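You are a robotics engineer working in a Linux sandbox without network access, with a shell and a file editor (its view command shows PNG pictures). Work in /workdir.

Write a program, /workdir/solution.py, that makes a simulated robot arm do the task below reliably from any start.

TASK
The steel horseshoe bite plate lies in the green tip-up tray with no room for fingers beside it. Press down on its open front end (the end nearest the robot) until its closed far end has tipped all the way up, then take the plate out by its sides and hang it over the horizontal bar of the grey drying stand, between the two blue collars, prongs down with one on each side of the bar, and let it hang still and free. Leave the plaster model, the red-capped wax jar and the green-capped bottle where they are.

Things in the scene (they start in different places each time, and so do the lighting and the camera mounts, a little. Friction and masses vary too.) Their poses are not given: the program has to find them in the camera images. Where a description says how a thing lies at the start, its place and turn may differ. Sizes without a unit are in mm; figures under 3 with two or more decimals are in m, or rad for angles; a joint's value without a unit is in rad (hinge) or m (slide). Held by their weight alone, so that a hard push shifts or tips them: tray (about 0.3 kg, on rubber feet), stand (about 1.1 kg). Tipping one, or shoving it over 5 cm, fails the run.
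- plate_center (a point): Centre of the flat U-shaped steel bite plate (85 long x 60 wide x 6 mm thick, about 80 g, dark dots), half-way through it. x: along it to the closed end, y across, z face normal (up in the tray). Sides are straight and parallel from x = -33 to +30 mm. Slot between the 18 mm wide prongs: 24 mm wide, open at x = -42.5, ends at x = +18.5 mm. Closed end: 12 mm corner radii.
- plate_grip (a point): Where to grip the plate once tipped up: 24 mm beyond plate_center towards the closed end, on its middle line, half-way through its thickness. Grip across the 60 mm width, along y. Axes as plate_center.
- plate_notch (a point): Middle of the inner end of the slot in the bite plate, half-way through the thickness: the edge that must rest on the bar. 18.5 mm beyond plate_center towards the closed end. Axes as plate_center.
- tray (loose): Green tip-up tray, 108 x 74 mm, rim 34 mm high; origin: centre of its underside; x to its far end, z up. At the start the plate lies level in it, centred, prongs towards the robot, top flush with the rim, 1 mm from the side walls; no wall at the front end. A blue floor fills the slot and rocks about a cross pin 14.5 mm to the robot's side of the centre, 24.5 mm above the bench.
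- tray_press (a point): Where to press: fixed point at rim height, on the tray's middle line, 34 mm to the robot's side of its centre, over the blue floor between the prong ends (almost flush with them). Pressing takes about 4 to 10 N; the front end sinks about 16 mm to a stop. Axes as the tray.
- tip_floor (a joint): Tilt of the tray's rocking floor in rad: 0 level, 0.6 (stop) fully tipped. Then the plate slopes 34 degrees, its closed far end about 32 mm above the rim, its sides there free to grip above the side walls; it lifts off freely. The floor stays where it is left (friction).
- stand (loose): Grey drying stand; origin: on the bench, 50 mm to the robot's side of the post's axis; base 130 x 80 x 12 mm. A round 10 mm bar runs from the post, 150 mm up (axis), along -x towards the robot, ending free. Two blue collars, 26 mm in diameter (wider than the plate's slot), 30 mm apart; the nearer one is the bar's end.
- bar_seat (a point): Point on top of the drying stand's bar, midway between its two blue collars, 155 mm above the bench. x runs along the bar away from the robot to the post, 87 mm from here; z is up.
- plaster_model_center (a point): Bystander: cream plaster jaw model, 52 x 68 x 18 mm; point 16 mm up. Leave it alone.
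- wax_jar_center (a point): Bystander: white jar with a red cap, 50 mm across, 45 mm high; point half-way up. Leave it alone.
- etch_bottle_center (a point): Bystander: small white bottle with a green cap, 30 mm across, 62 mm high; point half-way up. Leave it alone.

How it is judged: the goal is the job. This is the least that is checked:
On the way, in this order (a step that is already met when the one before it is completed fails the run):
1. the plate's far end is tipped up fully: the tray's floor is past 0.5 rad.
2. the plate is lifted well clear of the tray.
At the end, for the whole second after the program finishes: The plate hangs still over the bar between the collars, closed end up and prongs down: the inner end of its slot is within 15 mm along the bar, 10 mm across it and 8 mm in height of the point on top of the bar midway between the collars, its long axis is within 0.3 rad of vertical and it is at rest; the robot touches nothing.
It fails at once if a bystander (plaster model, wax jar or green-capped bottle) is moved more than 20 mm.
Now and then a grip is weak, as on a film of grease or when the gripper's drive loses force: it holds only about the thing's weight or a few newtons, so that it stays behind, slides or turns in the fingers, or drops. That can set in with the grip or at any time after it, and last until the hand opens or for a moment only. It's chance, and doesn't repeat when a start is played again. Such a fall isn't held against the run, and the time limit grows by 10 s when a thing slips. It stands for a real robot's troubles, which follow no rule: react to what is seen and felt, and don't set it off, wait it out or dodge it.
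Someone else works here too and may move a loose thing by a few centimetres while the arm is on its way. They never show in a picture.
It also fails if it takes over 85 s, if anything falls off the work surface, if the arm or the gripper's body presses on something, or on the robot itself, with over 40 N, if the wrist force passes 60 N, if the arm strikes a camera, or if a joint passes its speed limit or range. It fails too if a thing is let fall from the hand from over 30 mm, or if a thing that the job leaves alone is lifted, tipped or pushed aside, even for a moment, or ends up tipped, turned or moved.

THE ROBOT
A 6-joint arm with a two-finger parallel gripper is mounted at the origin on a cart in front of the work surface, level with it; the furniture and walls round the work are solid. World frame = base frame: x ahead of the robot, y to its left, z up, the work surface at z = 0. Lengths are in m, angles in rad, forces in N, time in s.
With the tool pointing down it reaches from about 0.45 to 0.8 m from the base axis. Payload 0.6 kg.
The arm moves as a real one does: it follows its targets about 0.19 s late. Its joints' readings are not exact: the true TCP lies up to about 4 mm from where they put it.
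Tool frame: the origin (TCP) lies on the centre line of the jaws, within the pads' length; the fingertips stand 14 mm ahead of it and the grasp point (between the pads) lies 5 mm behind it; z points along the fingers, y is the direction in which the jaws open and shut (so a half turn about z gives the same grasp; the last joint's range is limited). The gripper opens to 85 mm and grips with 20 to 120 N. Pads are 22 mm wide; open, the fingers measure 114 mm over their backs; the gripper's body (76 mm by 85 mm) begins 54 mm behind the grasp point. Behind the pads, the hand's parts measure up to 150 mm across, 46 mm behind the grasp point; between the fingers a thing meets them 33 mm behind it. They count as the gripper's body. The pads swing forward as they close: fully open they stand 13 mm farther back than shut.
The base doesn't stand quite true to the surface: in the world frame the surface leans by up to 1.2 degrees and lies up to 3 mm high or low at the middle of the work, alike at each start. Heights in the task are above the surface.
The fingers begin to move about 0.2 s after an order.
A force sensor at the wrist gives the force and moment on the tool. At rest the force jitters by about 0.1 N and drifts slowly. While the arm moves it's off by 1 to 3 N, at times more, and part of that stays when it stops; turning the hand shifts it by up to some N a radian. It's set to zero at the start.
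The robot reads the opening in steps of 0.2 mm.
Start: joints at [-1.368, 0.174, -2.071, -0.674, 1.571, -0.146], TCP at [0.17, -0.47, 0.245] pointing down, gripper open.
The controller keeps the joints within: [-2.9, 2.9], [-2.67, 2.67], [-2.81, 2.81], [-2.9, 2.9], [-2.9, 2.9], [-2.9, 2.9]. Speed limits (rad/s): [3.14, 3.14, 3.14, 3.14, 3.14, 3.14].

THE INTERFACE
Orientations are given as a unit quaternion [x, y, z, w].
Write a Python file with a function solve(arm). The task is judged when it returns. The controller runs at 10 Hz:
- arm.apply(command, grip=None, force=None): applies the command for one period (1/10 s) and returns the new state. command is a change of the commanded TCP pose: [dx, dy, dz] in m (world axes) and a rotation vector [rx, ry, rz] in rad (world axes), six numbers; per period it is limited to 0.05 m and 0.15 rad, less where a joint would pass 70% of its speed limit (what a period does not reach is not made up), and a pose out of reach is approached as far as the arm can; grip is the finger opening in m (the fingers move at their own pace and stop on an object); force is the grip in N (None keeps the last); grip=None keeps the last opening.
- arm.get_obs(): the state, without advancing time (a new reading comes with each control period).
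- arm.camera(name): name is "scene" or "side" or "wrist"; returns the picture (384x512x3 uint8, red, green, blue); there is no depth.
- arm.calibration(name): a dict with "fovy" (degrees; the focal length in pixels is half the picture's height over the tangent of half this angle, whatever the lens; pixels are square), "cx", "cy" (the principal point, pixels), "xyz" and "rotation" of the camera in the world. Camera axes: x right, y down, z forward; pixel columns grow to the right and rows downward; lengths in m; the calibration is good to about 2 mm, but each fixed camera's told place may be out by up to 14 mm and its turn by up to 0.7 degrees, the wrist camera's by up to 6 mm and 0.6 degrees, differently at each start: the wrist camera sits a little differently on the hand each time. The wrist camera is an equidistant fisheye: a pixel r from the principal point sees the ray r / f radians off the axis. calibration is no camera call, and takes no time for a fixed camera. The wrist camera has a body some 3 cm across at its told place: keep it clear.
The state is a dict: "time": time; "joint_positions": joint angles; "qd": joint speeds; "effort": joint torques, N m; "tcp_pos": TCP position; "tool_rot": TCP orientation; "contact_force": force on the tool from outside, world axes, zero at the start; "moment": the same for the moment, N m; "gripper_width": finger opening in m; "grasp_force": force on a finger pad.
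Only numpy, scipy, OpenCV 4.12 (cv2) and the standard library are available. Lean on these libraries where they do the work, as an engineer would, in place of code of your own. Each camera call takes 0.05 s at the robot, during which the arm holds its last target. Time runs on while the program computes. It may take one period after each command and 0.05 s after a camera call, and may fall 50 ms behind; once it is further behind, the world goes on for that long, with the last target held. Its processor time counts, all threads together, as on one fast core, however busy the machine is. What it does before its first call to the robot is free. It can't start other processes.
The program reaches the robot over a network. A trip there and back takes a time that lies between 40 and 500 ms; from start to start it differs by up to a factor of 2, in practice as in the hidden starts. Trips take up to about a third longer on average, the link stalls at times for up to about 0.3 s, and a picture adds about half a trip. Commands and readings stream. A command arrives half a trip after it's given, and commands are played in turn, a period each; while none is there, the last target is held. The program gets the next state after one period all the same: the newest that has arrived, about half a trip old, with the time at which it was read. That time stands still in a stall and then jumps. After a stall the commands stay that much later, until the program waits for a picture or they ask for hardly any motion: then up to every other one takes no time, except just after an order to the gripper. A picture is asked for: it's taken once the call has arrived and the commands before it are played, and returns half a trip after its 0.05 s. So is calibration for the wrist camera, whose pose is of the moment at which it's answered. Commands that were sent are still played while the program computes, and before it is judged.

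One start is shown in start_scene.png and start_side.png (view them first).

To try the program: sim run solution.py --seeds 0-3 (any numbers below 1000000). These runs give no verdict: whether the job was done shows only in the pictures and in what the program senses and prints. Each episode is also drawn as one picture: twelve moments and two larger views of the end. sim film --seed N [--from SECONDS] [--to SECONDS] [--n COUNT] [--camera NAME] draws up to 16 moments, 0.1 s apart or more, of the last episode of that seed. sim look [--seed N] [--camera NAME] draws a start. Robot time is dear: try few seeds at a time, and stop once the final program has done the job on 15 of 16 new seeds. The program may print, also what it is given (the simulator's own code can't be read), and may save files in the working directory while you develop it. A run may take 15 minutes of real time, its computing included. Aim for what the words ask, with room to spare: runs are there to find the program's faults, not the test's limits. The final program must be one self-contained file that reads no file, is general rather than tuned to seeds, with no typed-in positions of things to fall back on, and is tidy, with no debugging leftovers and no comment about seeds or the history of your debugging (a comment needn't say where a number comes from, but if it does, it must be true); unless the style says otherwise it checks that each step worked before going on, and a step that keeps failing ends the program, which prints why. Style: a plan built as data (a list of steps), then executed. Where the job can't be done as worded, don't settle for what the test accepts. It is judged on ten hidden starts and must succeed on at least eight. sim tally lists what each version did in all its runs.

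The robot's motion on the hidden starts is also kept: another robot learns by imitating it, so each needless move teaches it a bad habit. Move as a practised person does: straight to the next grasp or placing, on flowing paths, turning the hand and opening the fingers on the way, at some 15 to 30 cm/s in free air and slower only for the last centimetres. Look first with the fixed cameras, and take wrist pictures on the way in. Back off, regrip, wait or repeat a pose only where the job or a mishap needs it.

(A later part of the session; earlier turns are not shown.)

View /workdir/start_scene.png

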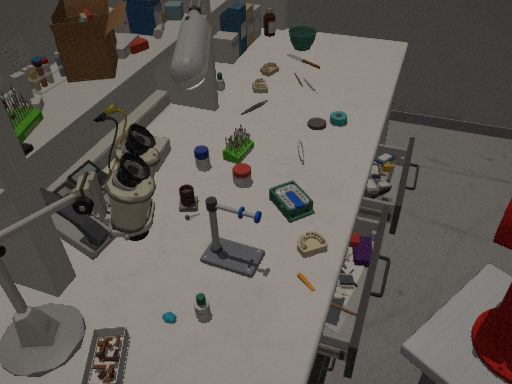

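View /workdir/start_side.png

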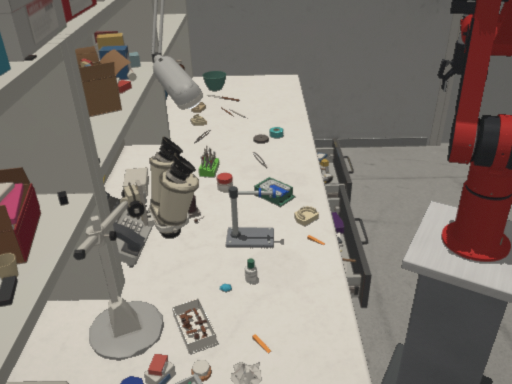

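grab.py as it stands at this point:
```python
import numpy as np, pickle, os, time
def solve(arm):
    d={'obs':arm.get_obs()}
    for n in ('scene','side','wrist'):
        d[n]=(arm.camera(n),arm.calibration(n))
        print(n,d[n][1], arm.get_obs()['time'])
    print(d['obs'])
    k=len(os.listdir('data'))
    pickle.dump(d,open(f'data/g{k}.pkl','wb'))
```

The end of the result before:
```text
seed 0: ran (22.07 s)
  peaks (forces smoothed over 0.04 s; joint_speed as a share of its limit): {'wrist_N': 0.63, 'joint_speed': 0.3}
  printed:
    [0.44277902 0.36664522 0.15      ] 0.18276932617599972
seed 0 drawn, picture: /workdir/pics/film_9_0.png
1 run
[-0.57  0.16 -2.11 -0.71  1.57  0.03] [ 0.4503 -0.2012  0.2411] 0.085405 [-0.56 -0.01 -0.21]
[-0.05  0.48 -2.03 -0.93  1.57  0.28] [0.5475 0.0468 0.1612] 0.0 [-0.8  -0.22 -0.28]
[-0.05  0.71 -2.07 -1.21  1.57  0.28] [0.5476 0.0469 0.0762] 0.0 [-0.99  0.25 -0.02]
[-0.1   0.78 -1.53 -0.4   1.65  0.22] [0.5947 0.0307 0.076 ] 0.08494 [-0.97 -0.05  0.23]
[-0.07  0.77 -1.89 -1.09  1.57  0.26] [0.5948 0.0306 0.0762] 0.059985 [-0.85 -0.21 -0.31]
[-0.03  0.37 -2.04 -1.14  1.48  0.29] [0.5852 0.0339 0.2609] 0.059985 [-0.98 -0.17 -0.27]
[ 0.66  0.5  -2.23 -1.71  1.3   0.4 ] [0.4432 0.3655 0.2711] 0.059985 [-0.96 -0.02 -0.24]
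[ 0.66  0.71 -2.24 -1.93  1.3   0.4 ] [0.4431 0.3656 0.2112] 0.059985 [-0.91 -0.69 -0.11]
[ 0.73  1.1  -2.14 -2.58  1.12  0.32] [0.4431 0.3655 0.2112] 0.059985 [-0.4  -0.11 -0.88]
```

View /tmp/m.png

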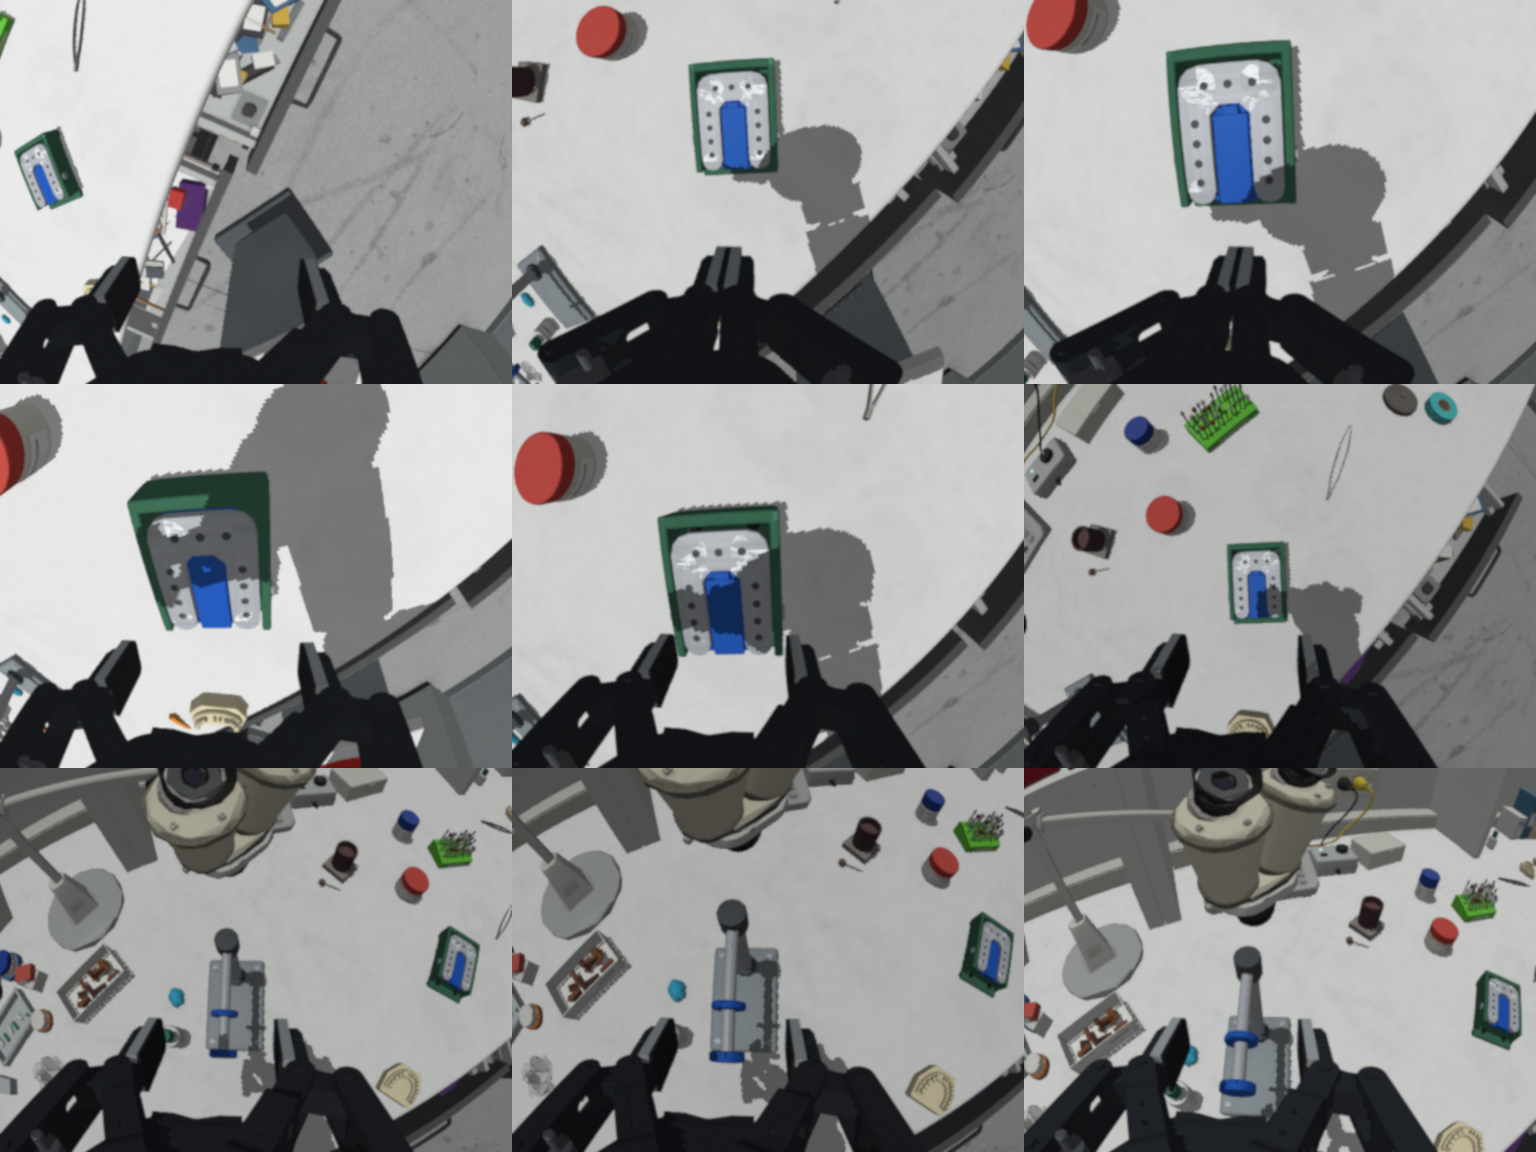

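```bash
cd /workdir; cat > /tmp/k.py <<'E'
import pickle, numpy as np, cv2
from scipy.spatial.transform import Rotation as R
from scipy.optimize import least_squares
np.set_printoptions(precision=4,suppress=True,linewidth=150)
log,pics=pickle.load(open('data/explore.pkl','rb'))
Q=np.array([l[3]['joint_positions'] for l in log]);P=np.array([l[3]['tcp_pos'] for l in log]);RR=R.from_quat([l[3]['tool_rot'] for l in log])
def fk(q,x,s):
    h,a,b,c,d,e,f=x
    r=R.from_euler('z',q[:,0:1]); p=np.array([0,0,h])+r.apply([0,d,0])
    r=r*R.from_euler('y',q[:,1:2]); p=p+r.apply([0,0,a])
    r=r*R.from_euler('y',-q[:,2:3]); p=p+r.apply([0,0,b])
    r=r*R.from_euler('y',q[:,3:4]); p=p+r.apply([0,0,c])
    r=r*R.from_euler('z',s[0]*(q[:,4:5]-np.pi/2)); p=p+r.apply([e,f,0])
    r=r*R.from_euler('x',s[1]*q[:,5:6])
    return p,r
for s in [(1,1),(1,-1),(-1,1),(-1,-1)]:
    o=least_squares(lambda x:(fk(Q,x,s)[0]-P).ravel(),[.2,.4,.4,.1,.1,.2,0]); E=(fk(Q,o.x,s)[1].inv()*RR); print(s,o.x,np.abs(o.fun).max(),(E*E[0].inv()).magnitude().max(),E[0].as_matrix().round(2).tolist())
for l in log[:46]: print(round(l[3]['time'],3),l[0],l[3]['tcp_pos'],l[3]['gripper_width'],l[3]['contact_force'])
print([ (p[2]['time']) for p in pics])
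im=np.hstack([cv2.resize(pics[2][0][20:330,120:300],None,fx=4,fy=4,interpolation=cv2.INTER_CUBIC),cv2.resize(pics[8][0][74:384,120:330],None,fx=4,fy=4,interpolation=cv2.INTER_CUBIC)])
cv2.imwrite('/tmp/m.png',im[...,::-1])
E
python3 /tmp/k.py
```

View /tmp/m.png

View /workdir/pics/film_9_0.png

```text
(1, 1) [0.2916 0.3564 0.2867 0.2091 0.0724 0.2185 0.    ] 3.3306690738754696e-16 7.758885751340109e-16 [[-0.0, 0.0, 1.0], [-0.0, -1.0, 0.0], [1.0, -0.0, 0.0]]
(1, -1) [0.2916 0.3564 0.2867 0.2091 0.0724 0.2185 0.    ] 3.3306690738754696e-16 1.1021463367252264 [[0.0, 0.0, 1.0], [0.29, -0.96, 0.0], [0.96, 0.29, -0.0]]
(-1, 1) [ 0.1012  0.3165  0.1855  0.2975  0.2492  0.068  -0.2018] 0.08635077124527829 0.8949606481991949 [[0.0, -0.0, 1.0], [-0.0, -1.0, -0.0], [1.0, -0.0, -0.0]]
(-1, -1) [ 0.1012  0.3165  0.1855  0.2975  0.2492  0.068  -0.2018] 0.08635077124527829 1.2738584292958606 [[0.0, -0.0, 1.0], [0.29, -0.96, -0.0], [0.96, 0.29, 0.0]]
0.033 [ 0.1721 -0.467   0.2442] [ 0.1701 -0.469   0.2442] 0.085405 [ 0.3401  0.0679 -0.0226]
0.133 [ 0.1779 -0.4614  0.2441] [ 0.1701 -0.469   0.2442] 0.085405 [-0.1554 -0.2761  0.158 ]
0.233 [ 0.1871 -0.4526  0.2439] [ 0.1705 -0.4689  0.2446] 0.085405 [-0.8623 -0.2648 -0.5063]
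0.333 [ 0.1992 -0.441   0.2437] [ 0.1733 -0.4671  0.2454] 0.085405 [-0.9157 -0.1435  0.4592]
0.433 [ 0.2138 -0.4269  0.2435] [ 0.1791 -0.4615  0.2451] 0.085405 [-0.7127 -0.8543  0.4904]
0.533 [ 0.2306 -0.4109  0.2433] [ 0.188  -0.4532  0.245 ] 0.085405 [-0.6435  0.8449 -2.0489]
0.633 [ 0.249  -0.3932  0.243 ] [ 0.1991 -0.4427  0.245 ] 0.085405 [-1.2468  0.949  -0.8636]
0.733 [ 0.2686 -0.3743  0.2427] [ 0.213  -0.4297  0.2449] 0.085405 [-1.9456 -1.1931 -0.2201]
0.833 [ 0.2891 -0.3546  0.2424] [ 0.2291 -0.4145  0.2447] 0.085405 [-2.4286 -1.0984  0.29  ]
0.933 [ 0.31   -0.3345  0.2421] [ 0.247  -0.3975  0.2445] 0.085405 [-0.7374 -0.7167 -2.0864]
1.033 [ 0.331  -0.3144  0.2418] [ 0.2662 -0.3792  0.2443] 0.085405 [0.0336 1.0815 1.3229]
1.133 [ 0.3515 -0.2947  0.2415] [ 0.2863 -0.36    0.2441] 0.085405 [ 0.4951  1.0869 -0.4537]
1.233 [ 0.3711 -0.2758  0.2412] [ 0.3069 -0.3402  0.2438] 0.085405 [-0.3591  0.6783 -0.4556]
1.333 [ 0.3895 -0.2581  0.2409] [ 0.3275 -0.3203  0.2436] 0.085405 [-2.4592  0.4428 -0.8593]
1.433 [ 0.4063 -0.242   0.2407] [ 0.3475 -0.3003  0.2432] 0.085405 [ 0.2265 -1.4095 -0.8302]
1.533 [ 0.4209 -0.228   0.2404] [ 0.3669 -0.2813  0.2429] 0.085405 [-1.5372  1.2248 -0.8116]
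1.633 [ 0.433  -0.2163  0.2403] [ 0.3852 -0.2635  0.2426] 0.085405 [-0.0796  0.1343  1.6174]
1.733 [ 0.4422 -0.2075  0.2401] [ 0.4021 -0.2472  0.2424] 0.085405 [ 0.8454  1.3297 -0.1918]
1.833 [ 0.448  -0.2019  0.24  ] [ 0.417  -0.2329  0.2424] 0.085405 [-0.3374  0.5182 -0.0833]
1.933 [ 0.45 -0.2   0.24] [ 0.4293 -0.2207  0.2421] 0.085405 [1.0785 0.4351 0.4365]
2.033 [ 0.45 -0.2   0.24] [ 0.4389 -0.2113  0.2419] 0.085405 [0.8983 0.9846 0.0805]
2.133 [ 0.45 -0.2   0.24] [ 0.4451 -0.2055  0.2415] 0.085405 [-0.6695  0.4839  0.1604]
2.233 [ 0.45 -0.2   0.24] [ 0.4482 -0.2028  0.2413] 0.085405 [-0.7738  0.6304 -0.095 ]
2.333 [ 0.45 -0.2   0.24] [ 0.4494 -0.2018  0.2412] 0.085405 [-0.4929  0.8021 -0.1539]
2.433 [ 0.45 -0.2   0.24] [ 0.4498 -0.2016  0.2412] 0.085405 [-0.8724 -0.0039 -0.4251]
2.933 [ 0.4511 -0.1972  0.2391] [ 0.4503 -0.2011  0.2411] 0.085405 [-0.512  -0.0954 -0.3758]
3.033 [ 0.4542 -0.1893  0.2366] [ 0.4503 -0.2011  0.2411] 0.085405 [-0.5861 -0.3362 -0.4653]
3.133 [ 0.459  -0.1771  0.2326] [ 0.4507 -0.2003  0.2409] 0.085405 [-0.926  -0.2384 -0.5029]
3.233 [ 0.4652 -0.1612  0.2275] [ 0.4526 -0.1971  0.2404] 0.077655 [-0.3579 -1.1119 -0.2089]
3.333 [ 0.4725 -0.1425  0.2214] [ 0.4554 -0.1894  0.2377] 0.06386 [-0.4318 -1.0504 -0.6571]
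3.433 [ 0.4807 -0.1215  0.2147] [ 0.4599 -0.1777  0.2337] 0.049135 [-1.0557 -0.2732  1.2097]
3.533 [ 0.4895 -0.0991  0.2075] [ 0.466  -0.1625  0.2288] 0.03348 [ 0.42   -0.1643 -1.8421]
3.633 [ 0.4986 -0.076   0.2   ] [ 0.4732 -0.1446  0.2229] 0.017515 [-2.0397 -0.6305 -2.3301]
3.733 [ 0.5077 -0.0529  0.1925] [ 0.4813 -0.1244  0.2164] 0.00217 [-0.8493 -0.4478  0.1899]
3.833 [ 0.5164 -0.0305  0.1853] [ 0.4898 -0.1026  0.2093] 0.0 [ 0.6238 -0.7794  1.0127]
3.933 [ 0.5246 -0.0095  0.1786] [ 0.4979 -0.0797  0.2011] 0.0 [-1.9215  0.7796 -1.8507]
4.033 [0.532  0.0093 0.1725] [ 0.5069 -0.057   0.1939] 0.0 [-1.8542  0.3892  1.121 ]
4.133 [0.5382 0.0251 0.1674] [ 0.5154 -0.0349  0.1867] 0.0 [-0.5721 -3.6033 -0.4881]
4.233 [0.543  0.0374 0.1634] [ 0.5234 -0.0141  0.1799] 0.0 [-0.7337 -1.4826  0.6179]
4.333 [0.5461 0.0452 0.1609] [0.5305 0.0048 0.1737] 0.0 [-1.4042  0.1069 -0.0902]
4.433 [0.5472 0.048  0.16  ] [0.5365 0.0208 0.1684] 0.0 [-1.5416  0.4855 -0.276 ]
4.533 [0.5472 0.048  0.16  ] [0.5413 0.033  0.1646] 0.0 [-0.0682  1.4143 -1.0503]
4.633 [0.5472 0.048  0.16  ] [0.5447 0.0408 0.1625] 0.0 [-0.1213  0.6391 -0.4235]
4.733 [0.5472 0.048  0.16  ] [0.5463 0.0445 0.1615] 0.0 [-0.3703 -0.222   0.2249]
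4.833 [0.5472 0.048  0.16  ] [0.5471 0.0458 0.1614] 0.0 [-0.8385 -0.1978 -0.2663]
4.933 [0.5472 0.048  0.16  ] [0.5474 0.0462 0.1613] 0.0 [-0.6406  0.2049 -0.1726]
[2.8333, 5.325, 7.225, 9.325, 11.425, 13.825, 16.7167, 18.6083, 20.7083]
```

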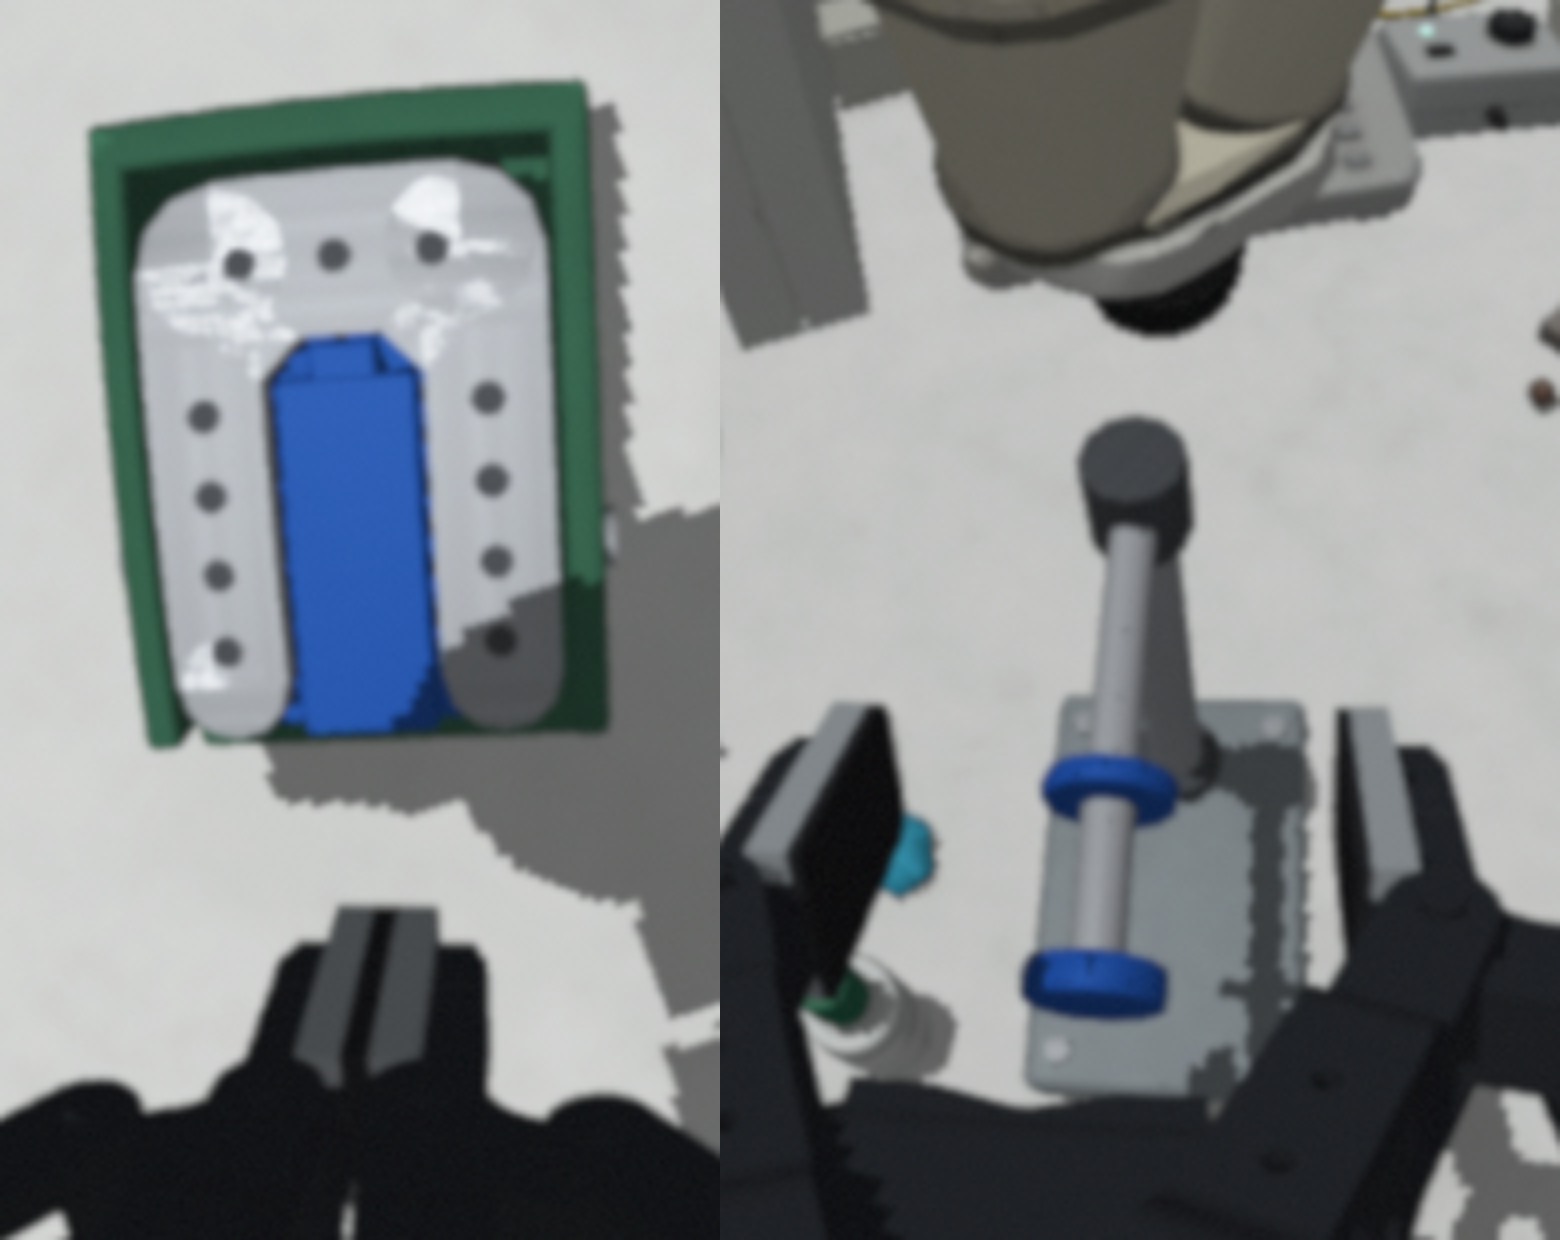

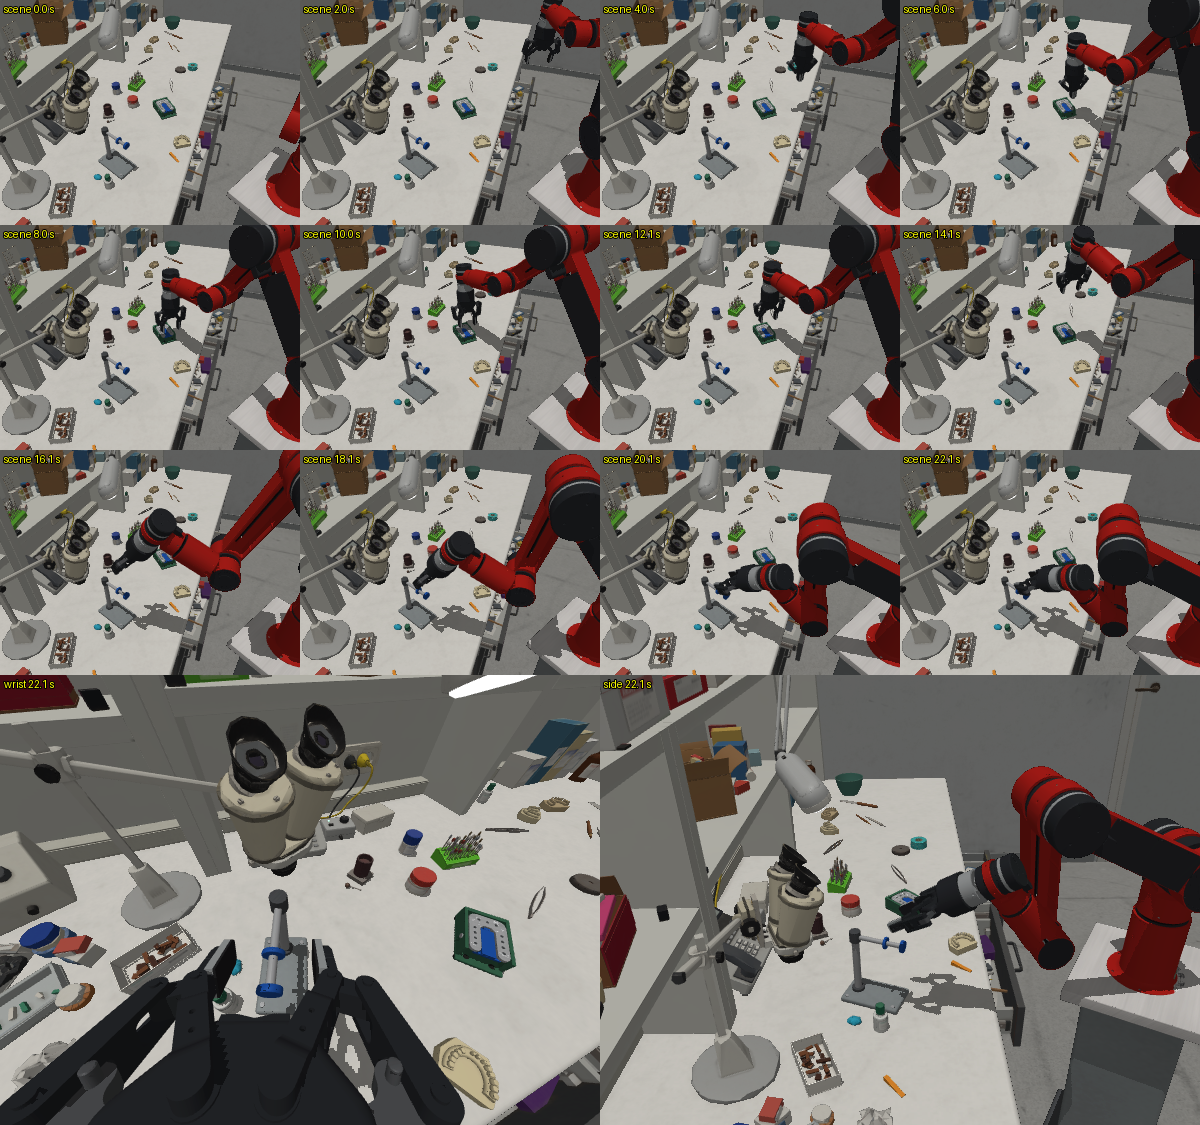

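```bash
cd /workdir; cat > /tmp/d.py <<'E'
import pickle, numpy as np, cv2
from scipy.spatial.transform import Rotation as R
from scipy.optimize import least_squares
np.set_printoptions(precision=4,suppress=True,linewidth=150)
log,pics=pickle.load(open('data/explore.pkl','rb'))
def proj(c,P):
    p=R.from_quat(c['rotation']).inv().apply(P-c['xyz']); f=192/np.tan(np.radians(c['fovy'])/2)
    r=np.hypot(p[:,0],p[:,1]); th=np.arctan2(r,p[:,2]); return p[:,:2]*(f*th/r)[:,None]+[c['cx'],c['cy']]
def ray(c,uv):
    f=192/np.tan(np.radians(c['fovy'])/2); d=(uv-[c['cx'],c['cy']])/f; th=np.linalg.norm(d,axis=1)
    return R.from_quat(c['rotation']).apply(np.c_[d*(np.sin(th)/th)[:,None],np.cos(th)])
def dots(im):
    g=cv2.GaussianBlur(im[...,0].astype('f4'),(0,0),.6); cl=cv2.morphologyEx(g,cv2.MORPH_CLOSE,cv2.getStructuringElement(cv2.MORPH_ELLIPSE,(13,13)))
    d=1-g/(cl+1); N,l,s,ce=cv2.connectedComponentsWithStats((d>.3).astype('u1'))
    return np.array([np.average(np.argwhere(l==i)[:,::-1],0,d[l==i]-.3) for i in range(1,N) if 3<s[i,4]<90 and max(s[i,2:4])<12])
seed=np.array([(238,264),(333,255),(431,247),(203,416),(211,497),(218,576),(227,652),(488,398),(492,480),(497,560),(500,640)])/4+[120-.4,20-.4]
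c=pics[2][1]; r=ray(c,seed); P0=c['xyz']+r*((.034-c['xyz'][2])/r[:,2])[:,None]
obs=[]
for k in (1,2,3,4,5):
    D=dots(pics[k][0]); u=proj(pics[k][1],P0); dd=np.linalg.norm(u[:,None]-D[None],axis=2); j=dd.argmin(1); print(dd.min(1).round(1)); obs.append((pics[k][1],D[j],dd.min(1)<6))
o=least_squares(lambda x:np.concatenate([(proj(c,x.reshape(-1,3))-u)[m].ravel() for c,u,m in obs]),P0.ravel(),loss='soft_l1',f_scale=.5)
P=o.x.reshape(-1,3);print(P,np.abs(o.fun).mean())
ex=(P[3]+P[7]-P[6]-P[10]); ex/=np.linalg.norm(ex); ey=P[3:7].mean(0)-P[7:].mean(0); ey-=ex*(ex@ey); ey/=np.linalg.norm(ey); ez=np.cross(ex,ey)
print((P-P[1])@np.c_[ex,ey,ez]*1000,ez)
gx,gy=np.meshgrid(np.arange(350,-850,-1)/1e4,np.arange(450,-450,-1)/1e4,indexing='ij')
W=P[1]+gx.reshape(-1,1)*ex+gy.reshape(-1,1)*ey
out=[]
for k in (2,4):
    u=proj(pics[k][1],W).astype('f4').reshape(*gx.shape,2); im=cv2.remap(pics[k][0],u,None,cv2.INTER_CUBIC)
    for y in range(50,1200,100): cv2.line(im,(0,y),(900,y),(255,0,0),1)
    for x in (150,330,450,570,750): cv2.line(im,(x,0),(x,1200),(255,0,0),1)
    out.append(im)
cv2.imwrite('/tmp/m.png',np.hstack(out)[...,::-1])
E
python3 /tmp/d.py
```

View /tmp/m.png

```text
[1.3 1.1 1.1 1.  1.1 0.9 0.9 1.1 1.  1.1 0.9]
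[0.2 0.1 0.3 0.2 0.1 0.2 0.1 0.1 0.1 0.3 0.2]
[0.6 0.9 0.8 1.3 0.6 0.6 0.8 0.4 0.5 0.8 0.8]
[0.5 0.5 0.5 0.8 0.3 0.5 0.5 0.5 0.5 0.6 0.7]
[0.4 0.5 0.6 0.5 0.3 0.4 0.3 0.5 0.8 0.5 0.3]
[[0.6402 0.0386 0.0332]
 [0.6363 0.025  0.0333]
 [0.6322 0.0116 0.0331]
 [0.6214 0.0517 0.0336]
 [0.6097 0.0549 0.0341]
 [0.5982 0.0581 0.0346]
 [0.5868 0.0617 0.0348]
 [0.6091 0.011  0.034 ]
 [0.5978 0.0145 0.0345]
 [0.5862 0.0179 0.0347]
 [0.5748 0.0213 0.0349]] 0.27452748327945037
[[ -0.1201  14.0932  -0.0006]
 [  0.       0.       0.    ]
 [ -0.1584 -14.0758  -0.2298]
 [-21.8459  21.391   -0.192 ]
 [-33.9422  21.1877  -0.0511]
 [-45.8841  21.0453   0.0989]
 [-57.808   21.2124  -0.0705]
 [-22.1255 -21.0653  -0.0558]
 [-34.0007 -21.0003   0.1051]
 [-46.0414 -20.9458  -0.0868]
 [-57.9429 -20.8867  -0.1773]] [ 0.0305 -0.0028  0.9995]
```

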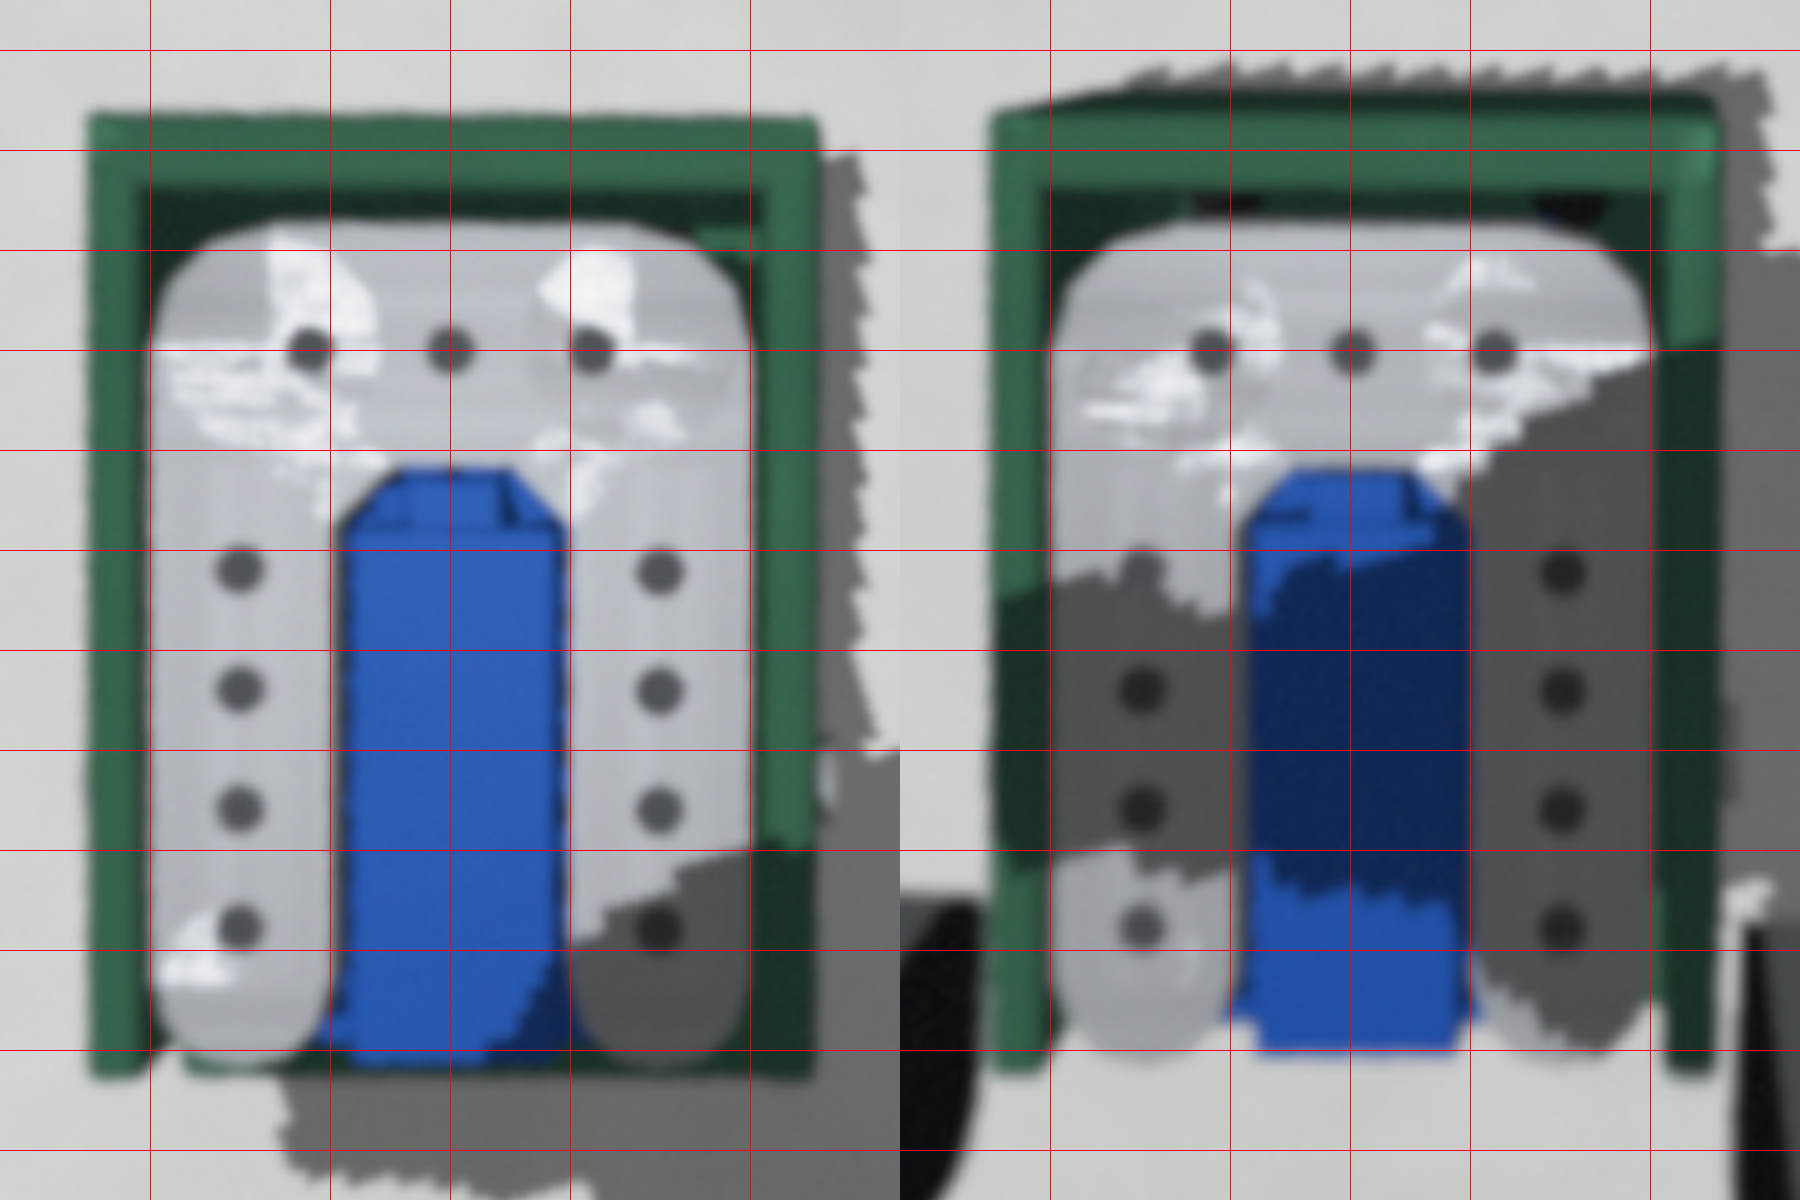

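```bash
cd /workdir; cat > /tmp/f.py <<'E'
exec(open('/tmp/d.py').read().split('def dots')[0])
out=[]
for k,tip in ((0,.001),(8,.009),(1,.014)):
    im,c,o=pics[k]; w=o['gripper_width']/2; Rt=R.from_quat(o['tool_rot']); S=7
    big=cv2.resize((255*(im[235:330,80:350]/255)**.6).astype('u1'),None,fx=S,fy=S,interpolation=cv2.INTER_CUBIC)
    for s in (1,-1):
        for poly in ([(.011,w,tip-.0375),(.011,w,tip),(-.011,w,tip),(-.011,w,tip-.0375)],[(.011,w,tip),(.011,w+.0075,tip),(.011,w+.0075,tip-.0375)]):
            u=proj(c,Rt.apply(np.array(poly)*[1,s,1])+o['tcp_pos']); cv2.polylines(big,[((u-[80,235]+.5)*S).astype('i4')],False,(255,0,0),1)
    out.append(big)
cv2.imwrite('/tmp/m.png',np.vstack(out)[...,::-1])
E
python3 /tmp/f.py
```

View /tmp/m.png

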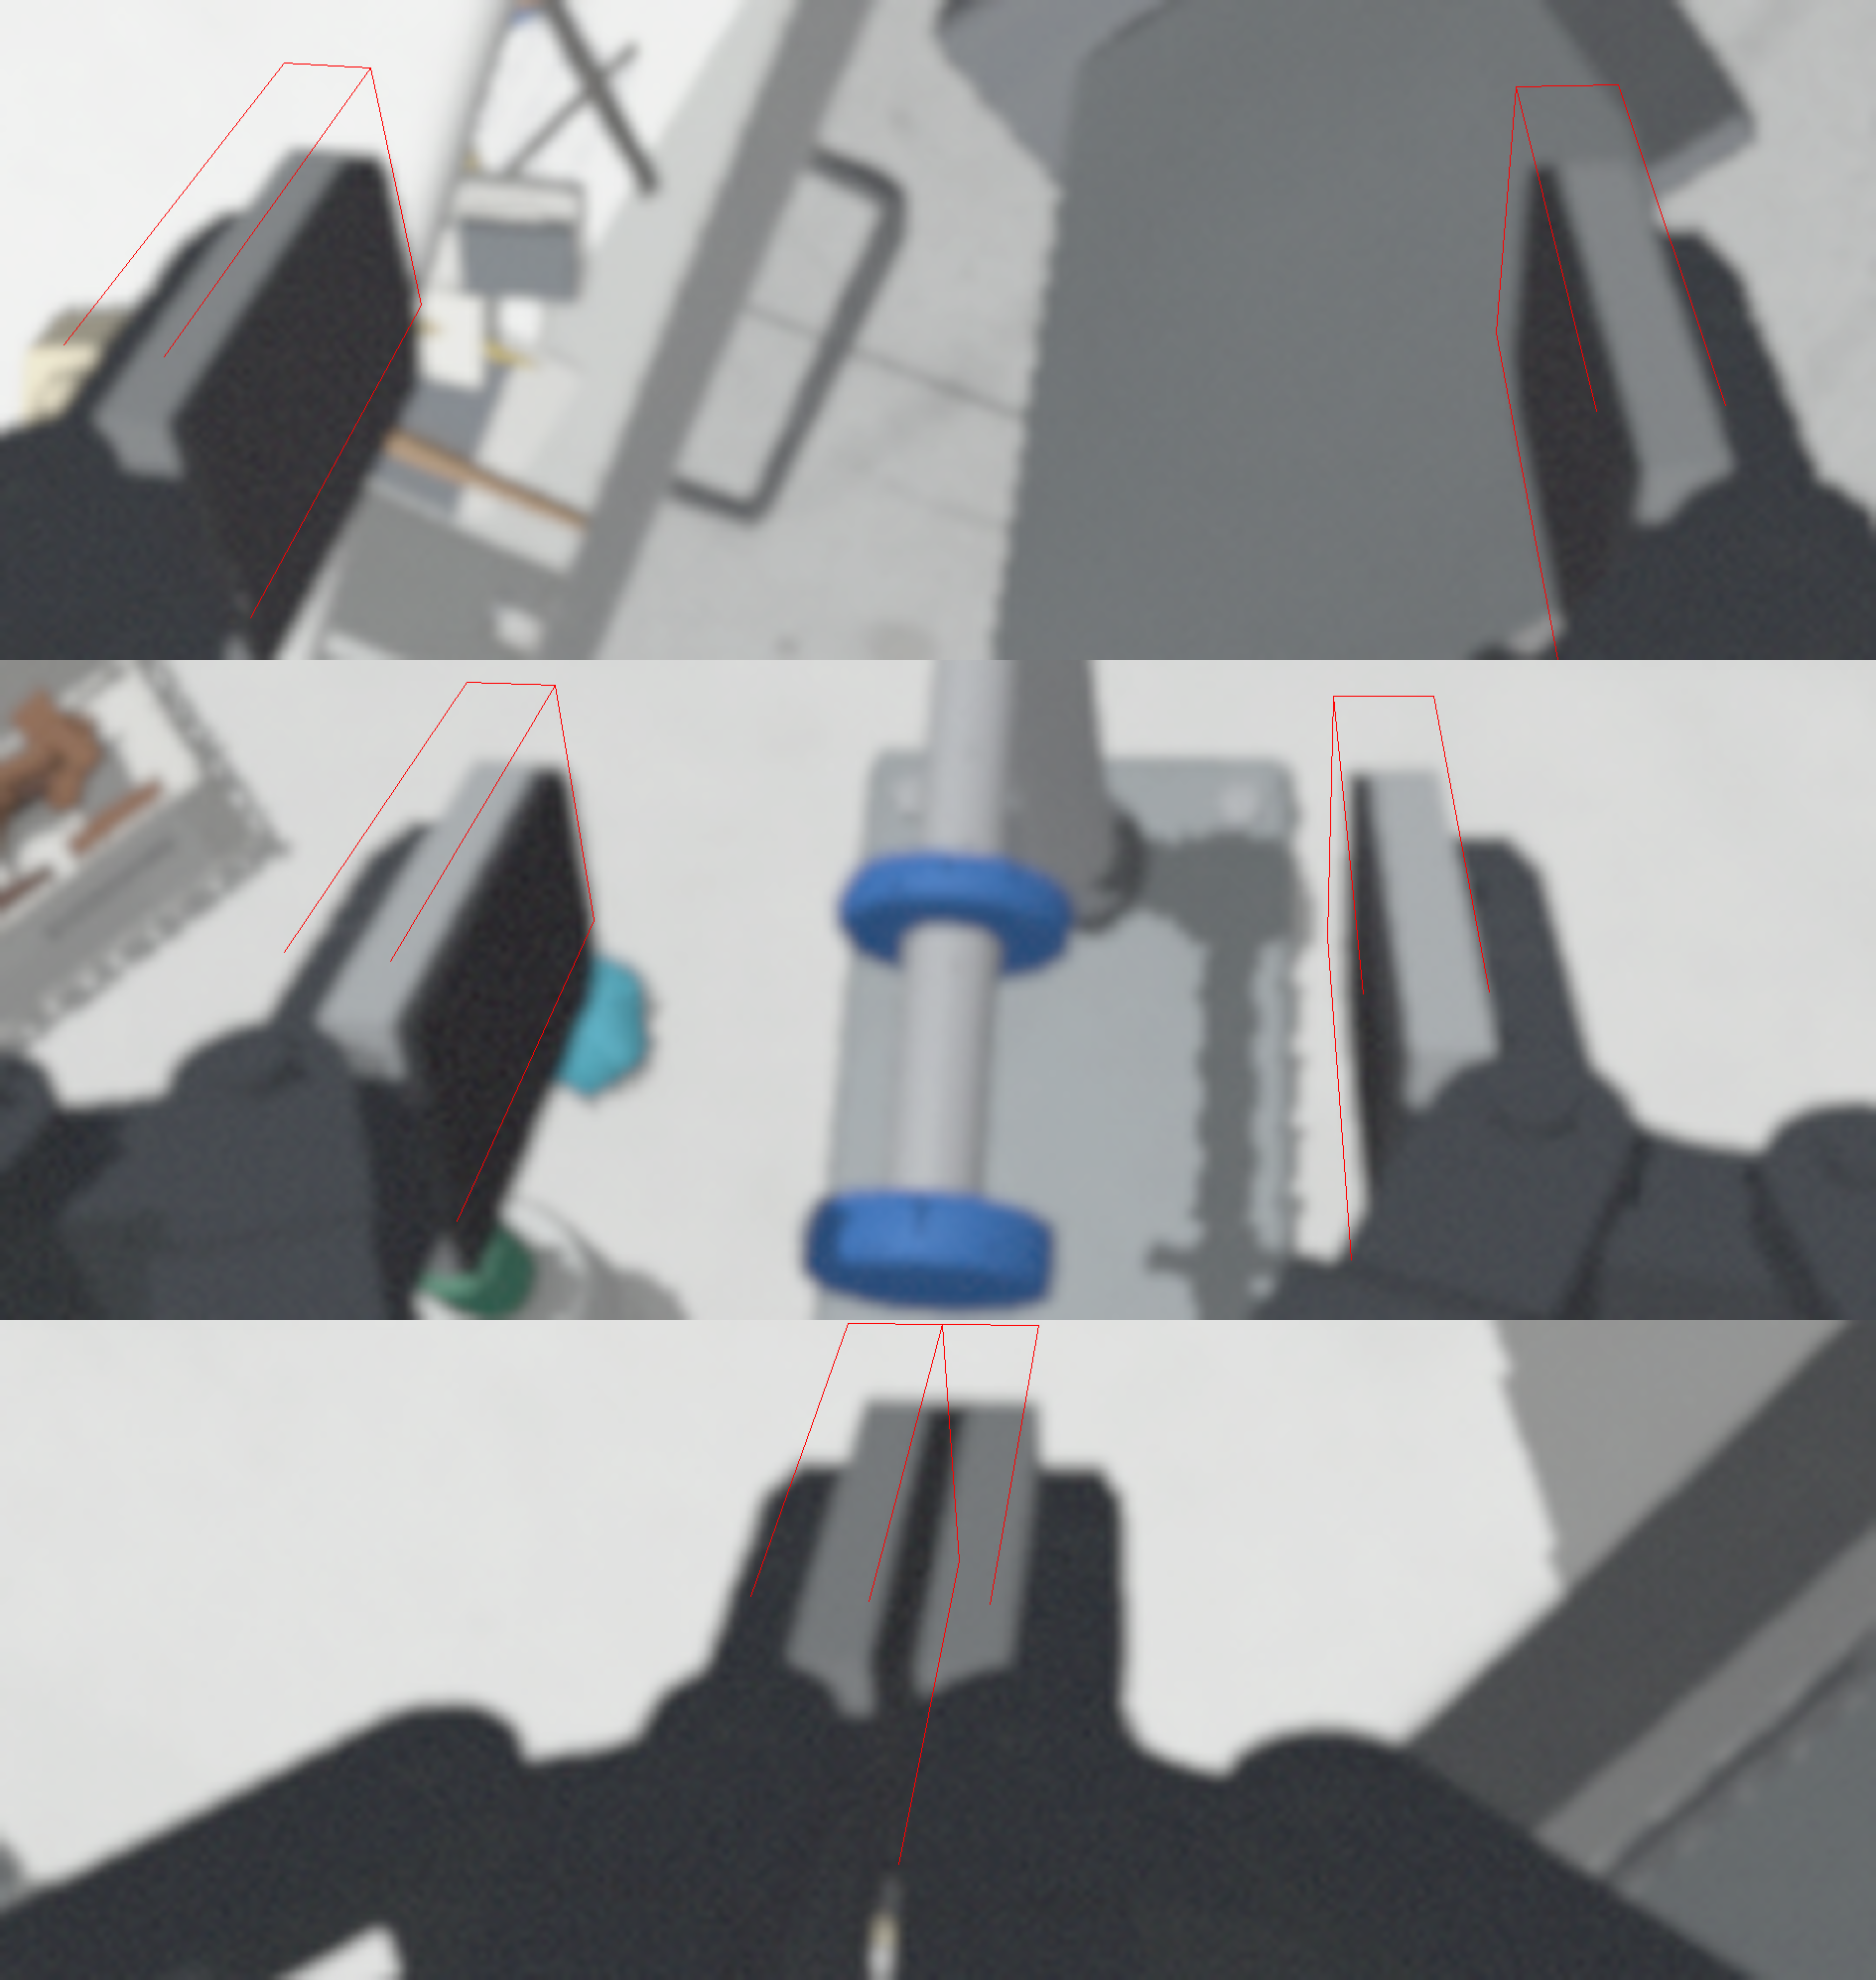

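```bash
cd /workdir; cat > /tmp/f.py <<'E'
exec(open('/tmp/d.py').read().split('def dots')[0])
from scipy.ndimage import map_coordinates
from scipy.optimize import minimize
def edges(w,tip,g=.0013,t=.0075):
    E=[((.011,g,-.002),(.011,g,-.034),(0,-1,0)),((.011,t,-.009),(.011,t,-.034),(0,1,0)),((.009,0,0),(-.009,0,0),(0,0,-1)),((-.011,0,-.002),(-.011,0,-.025),(1,0,0)),((.011,.002,0),(.011,.0065,0),(0,0,-1))]
    P=[];T=[];D=[]
    for s in (1,-1):
        for i,(a,b,d) in enumerate(E):
            if s==1 and i in (2,3): d=(0,1,0)
            p=(np.linspace(a,b,10)+[0,w,tip])*[1,s,1]; P+=list(p); T+=[np.subtract(b,a)]*10; D+=[np.multiply(d,[1,s,1])]*10
    return map(np.array,(P,T,D))
def fit(im,c,o,tip):
    Rt=R.from_quat(o['tool_rot']); c=dict(c,xyz=Rt.inv().apply(c['xyz']-o['tcp_pos']),rotation=(Rt.inv()*R.from_quat(c['rotation'])).as_quat())
    P,T,D=edges(o['gripper_width']/2,tip); u=proj(c,P); t=proj(c,P+T*.01)-u; n=t[:,::-1]*[1,-1]; n/=np.linalg.norm(n,axis=1)[:,None]; n*=np.sign(((proj(c,P+D*.001)-u)*n).sum(1))[:,None]
    g=cv2.GaussianBlur(im.astype('f4').mean(2),(0,0),.8)
    S=lambda u:map_coordinates(g,u.T[::-1],order=1)
    def sc(x):
        u=proj(c,P-x/1000); a,b=S(u-n*1.5),S(u+n*1.5); return -np.clip((a-b)/(a+b+5),-.1,.3).mean()
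    G=np.mgrid[-8:9:1,-8:9:1,-8:9:2].reshape(3,-1).T; x=G[np.argmin([sc(x) for x in G])]/1000
    for it in range(3):
        u=proj(c,P-x); k=np.arange(-2.5,2.51,.25); pr=np.array([S(u+n*(s-.5))-S(u+n*(s+.5)) for s in k]); wt=np.clip(pr-pr.max(0)*.6,0,None)+1e-9; off=(wt*k[:,None]).sum(0)/wt.sum(0); ok=pr.max(0)>3
        r=least_squares(lambda x:(((proj(c,P-x)-u)*n).sum(1)-off)*ok,x,loss='cauchy',f_scale=.3,x_scale=.001); x=r.x
    print(x*1000,sc(x*1000).round(3),np.median(r.fun.reshape(10,10),1).round(2))
for k in range(8):
    d=pickle.load(open(f'data/g{k}.pkl','rb')); fit(*d['wrist'],d['obs'],.001)
for k,tip in ((0,.001),(3,.001),(4,.009),(5,.009),(8,.009)): fit(*pics[k],tip)
E
python3 /tmp/f.py
```

```text
[ 4.2946 -0.9301  4.1242] -0.225 [ 1.46  0.11  0.16 -1.21 -0.07  0.28  0.99  1.65 -0.16  0.  ]
[2.8942 4.675  0.2963] -0.197 [ 0.05  1.77  0.13 -0.06 -2.69  0.04  1.    0.21 -0.21  0.  ]
[ 5.3774 -0.0422  2.4539] -0.226 [ 0.23  1.59  0.8  -0.09 -0.04  1.    0.12  2.16 -1.   -0.68]
[0.5617 0.307  4.783 ] -0.232 [ 0.33  1.48  0.96 -0.03 -0.09  1.18  0.06  1.28 -1.08  0.  ]
[ 0.9408  0.9356 -3.3789] -0.205 [ 1.61  0.14 -0.08 -1.25 -0.01  1.01  0.13  1.44 -0.61  0.  ]
[-3.2023 -0.7383 -0.0166] -0.222 [ 0.25  1.52  0.67 -0.   -0.03  0.9   0.12  2.01 -1.05 -0.66]
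[ 0.417  -1.2247  4.8827] -0.216 [ 0.02  1.69  0.21 -0.12 -2.24  0.03  1.2   0.03 -0.1   0.  ]
[0.8751 2.3236 4.3296] -0.226 [ 0.09  1.67  0.89 -0.24 -0.07  0.27  0.96  2.13 -0.1   0.  ]
[ 4.9394 -1.0756  4.2249] -0.247 [ 1.52  0.02  0.7  -1.2   0.    1.33  0.06  1.12 -1.38 -0.06]
[ 4.8562 -1.1362  2.9151] -0.274 [ 1.43  0.11  0.07 -1.31  0.05  1.34  0.05  0.08 -1.48 -1.25]
[ 4.4699 -1.4063  4.6022] -0.267 [ 0.25  1.52  0.29 -0.17  1.1   1.32  0.13  0.02 -1.47 -0.16]
[ 4.5203 -1.3925  3.8856] -0.261 [ 0.27  1.47  0.45 -0.19  1.01  1.28  0.1   0.09 -1.46 -0.61]
[ 4.3731 -1.342   3.6482] -0.256 [ 0.19  1.45  0.36 -0.23  0.13  0.93  0.3   0.01 -1.3  -1.02]
```

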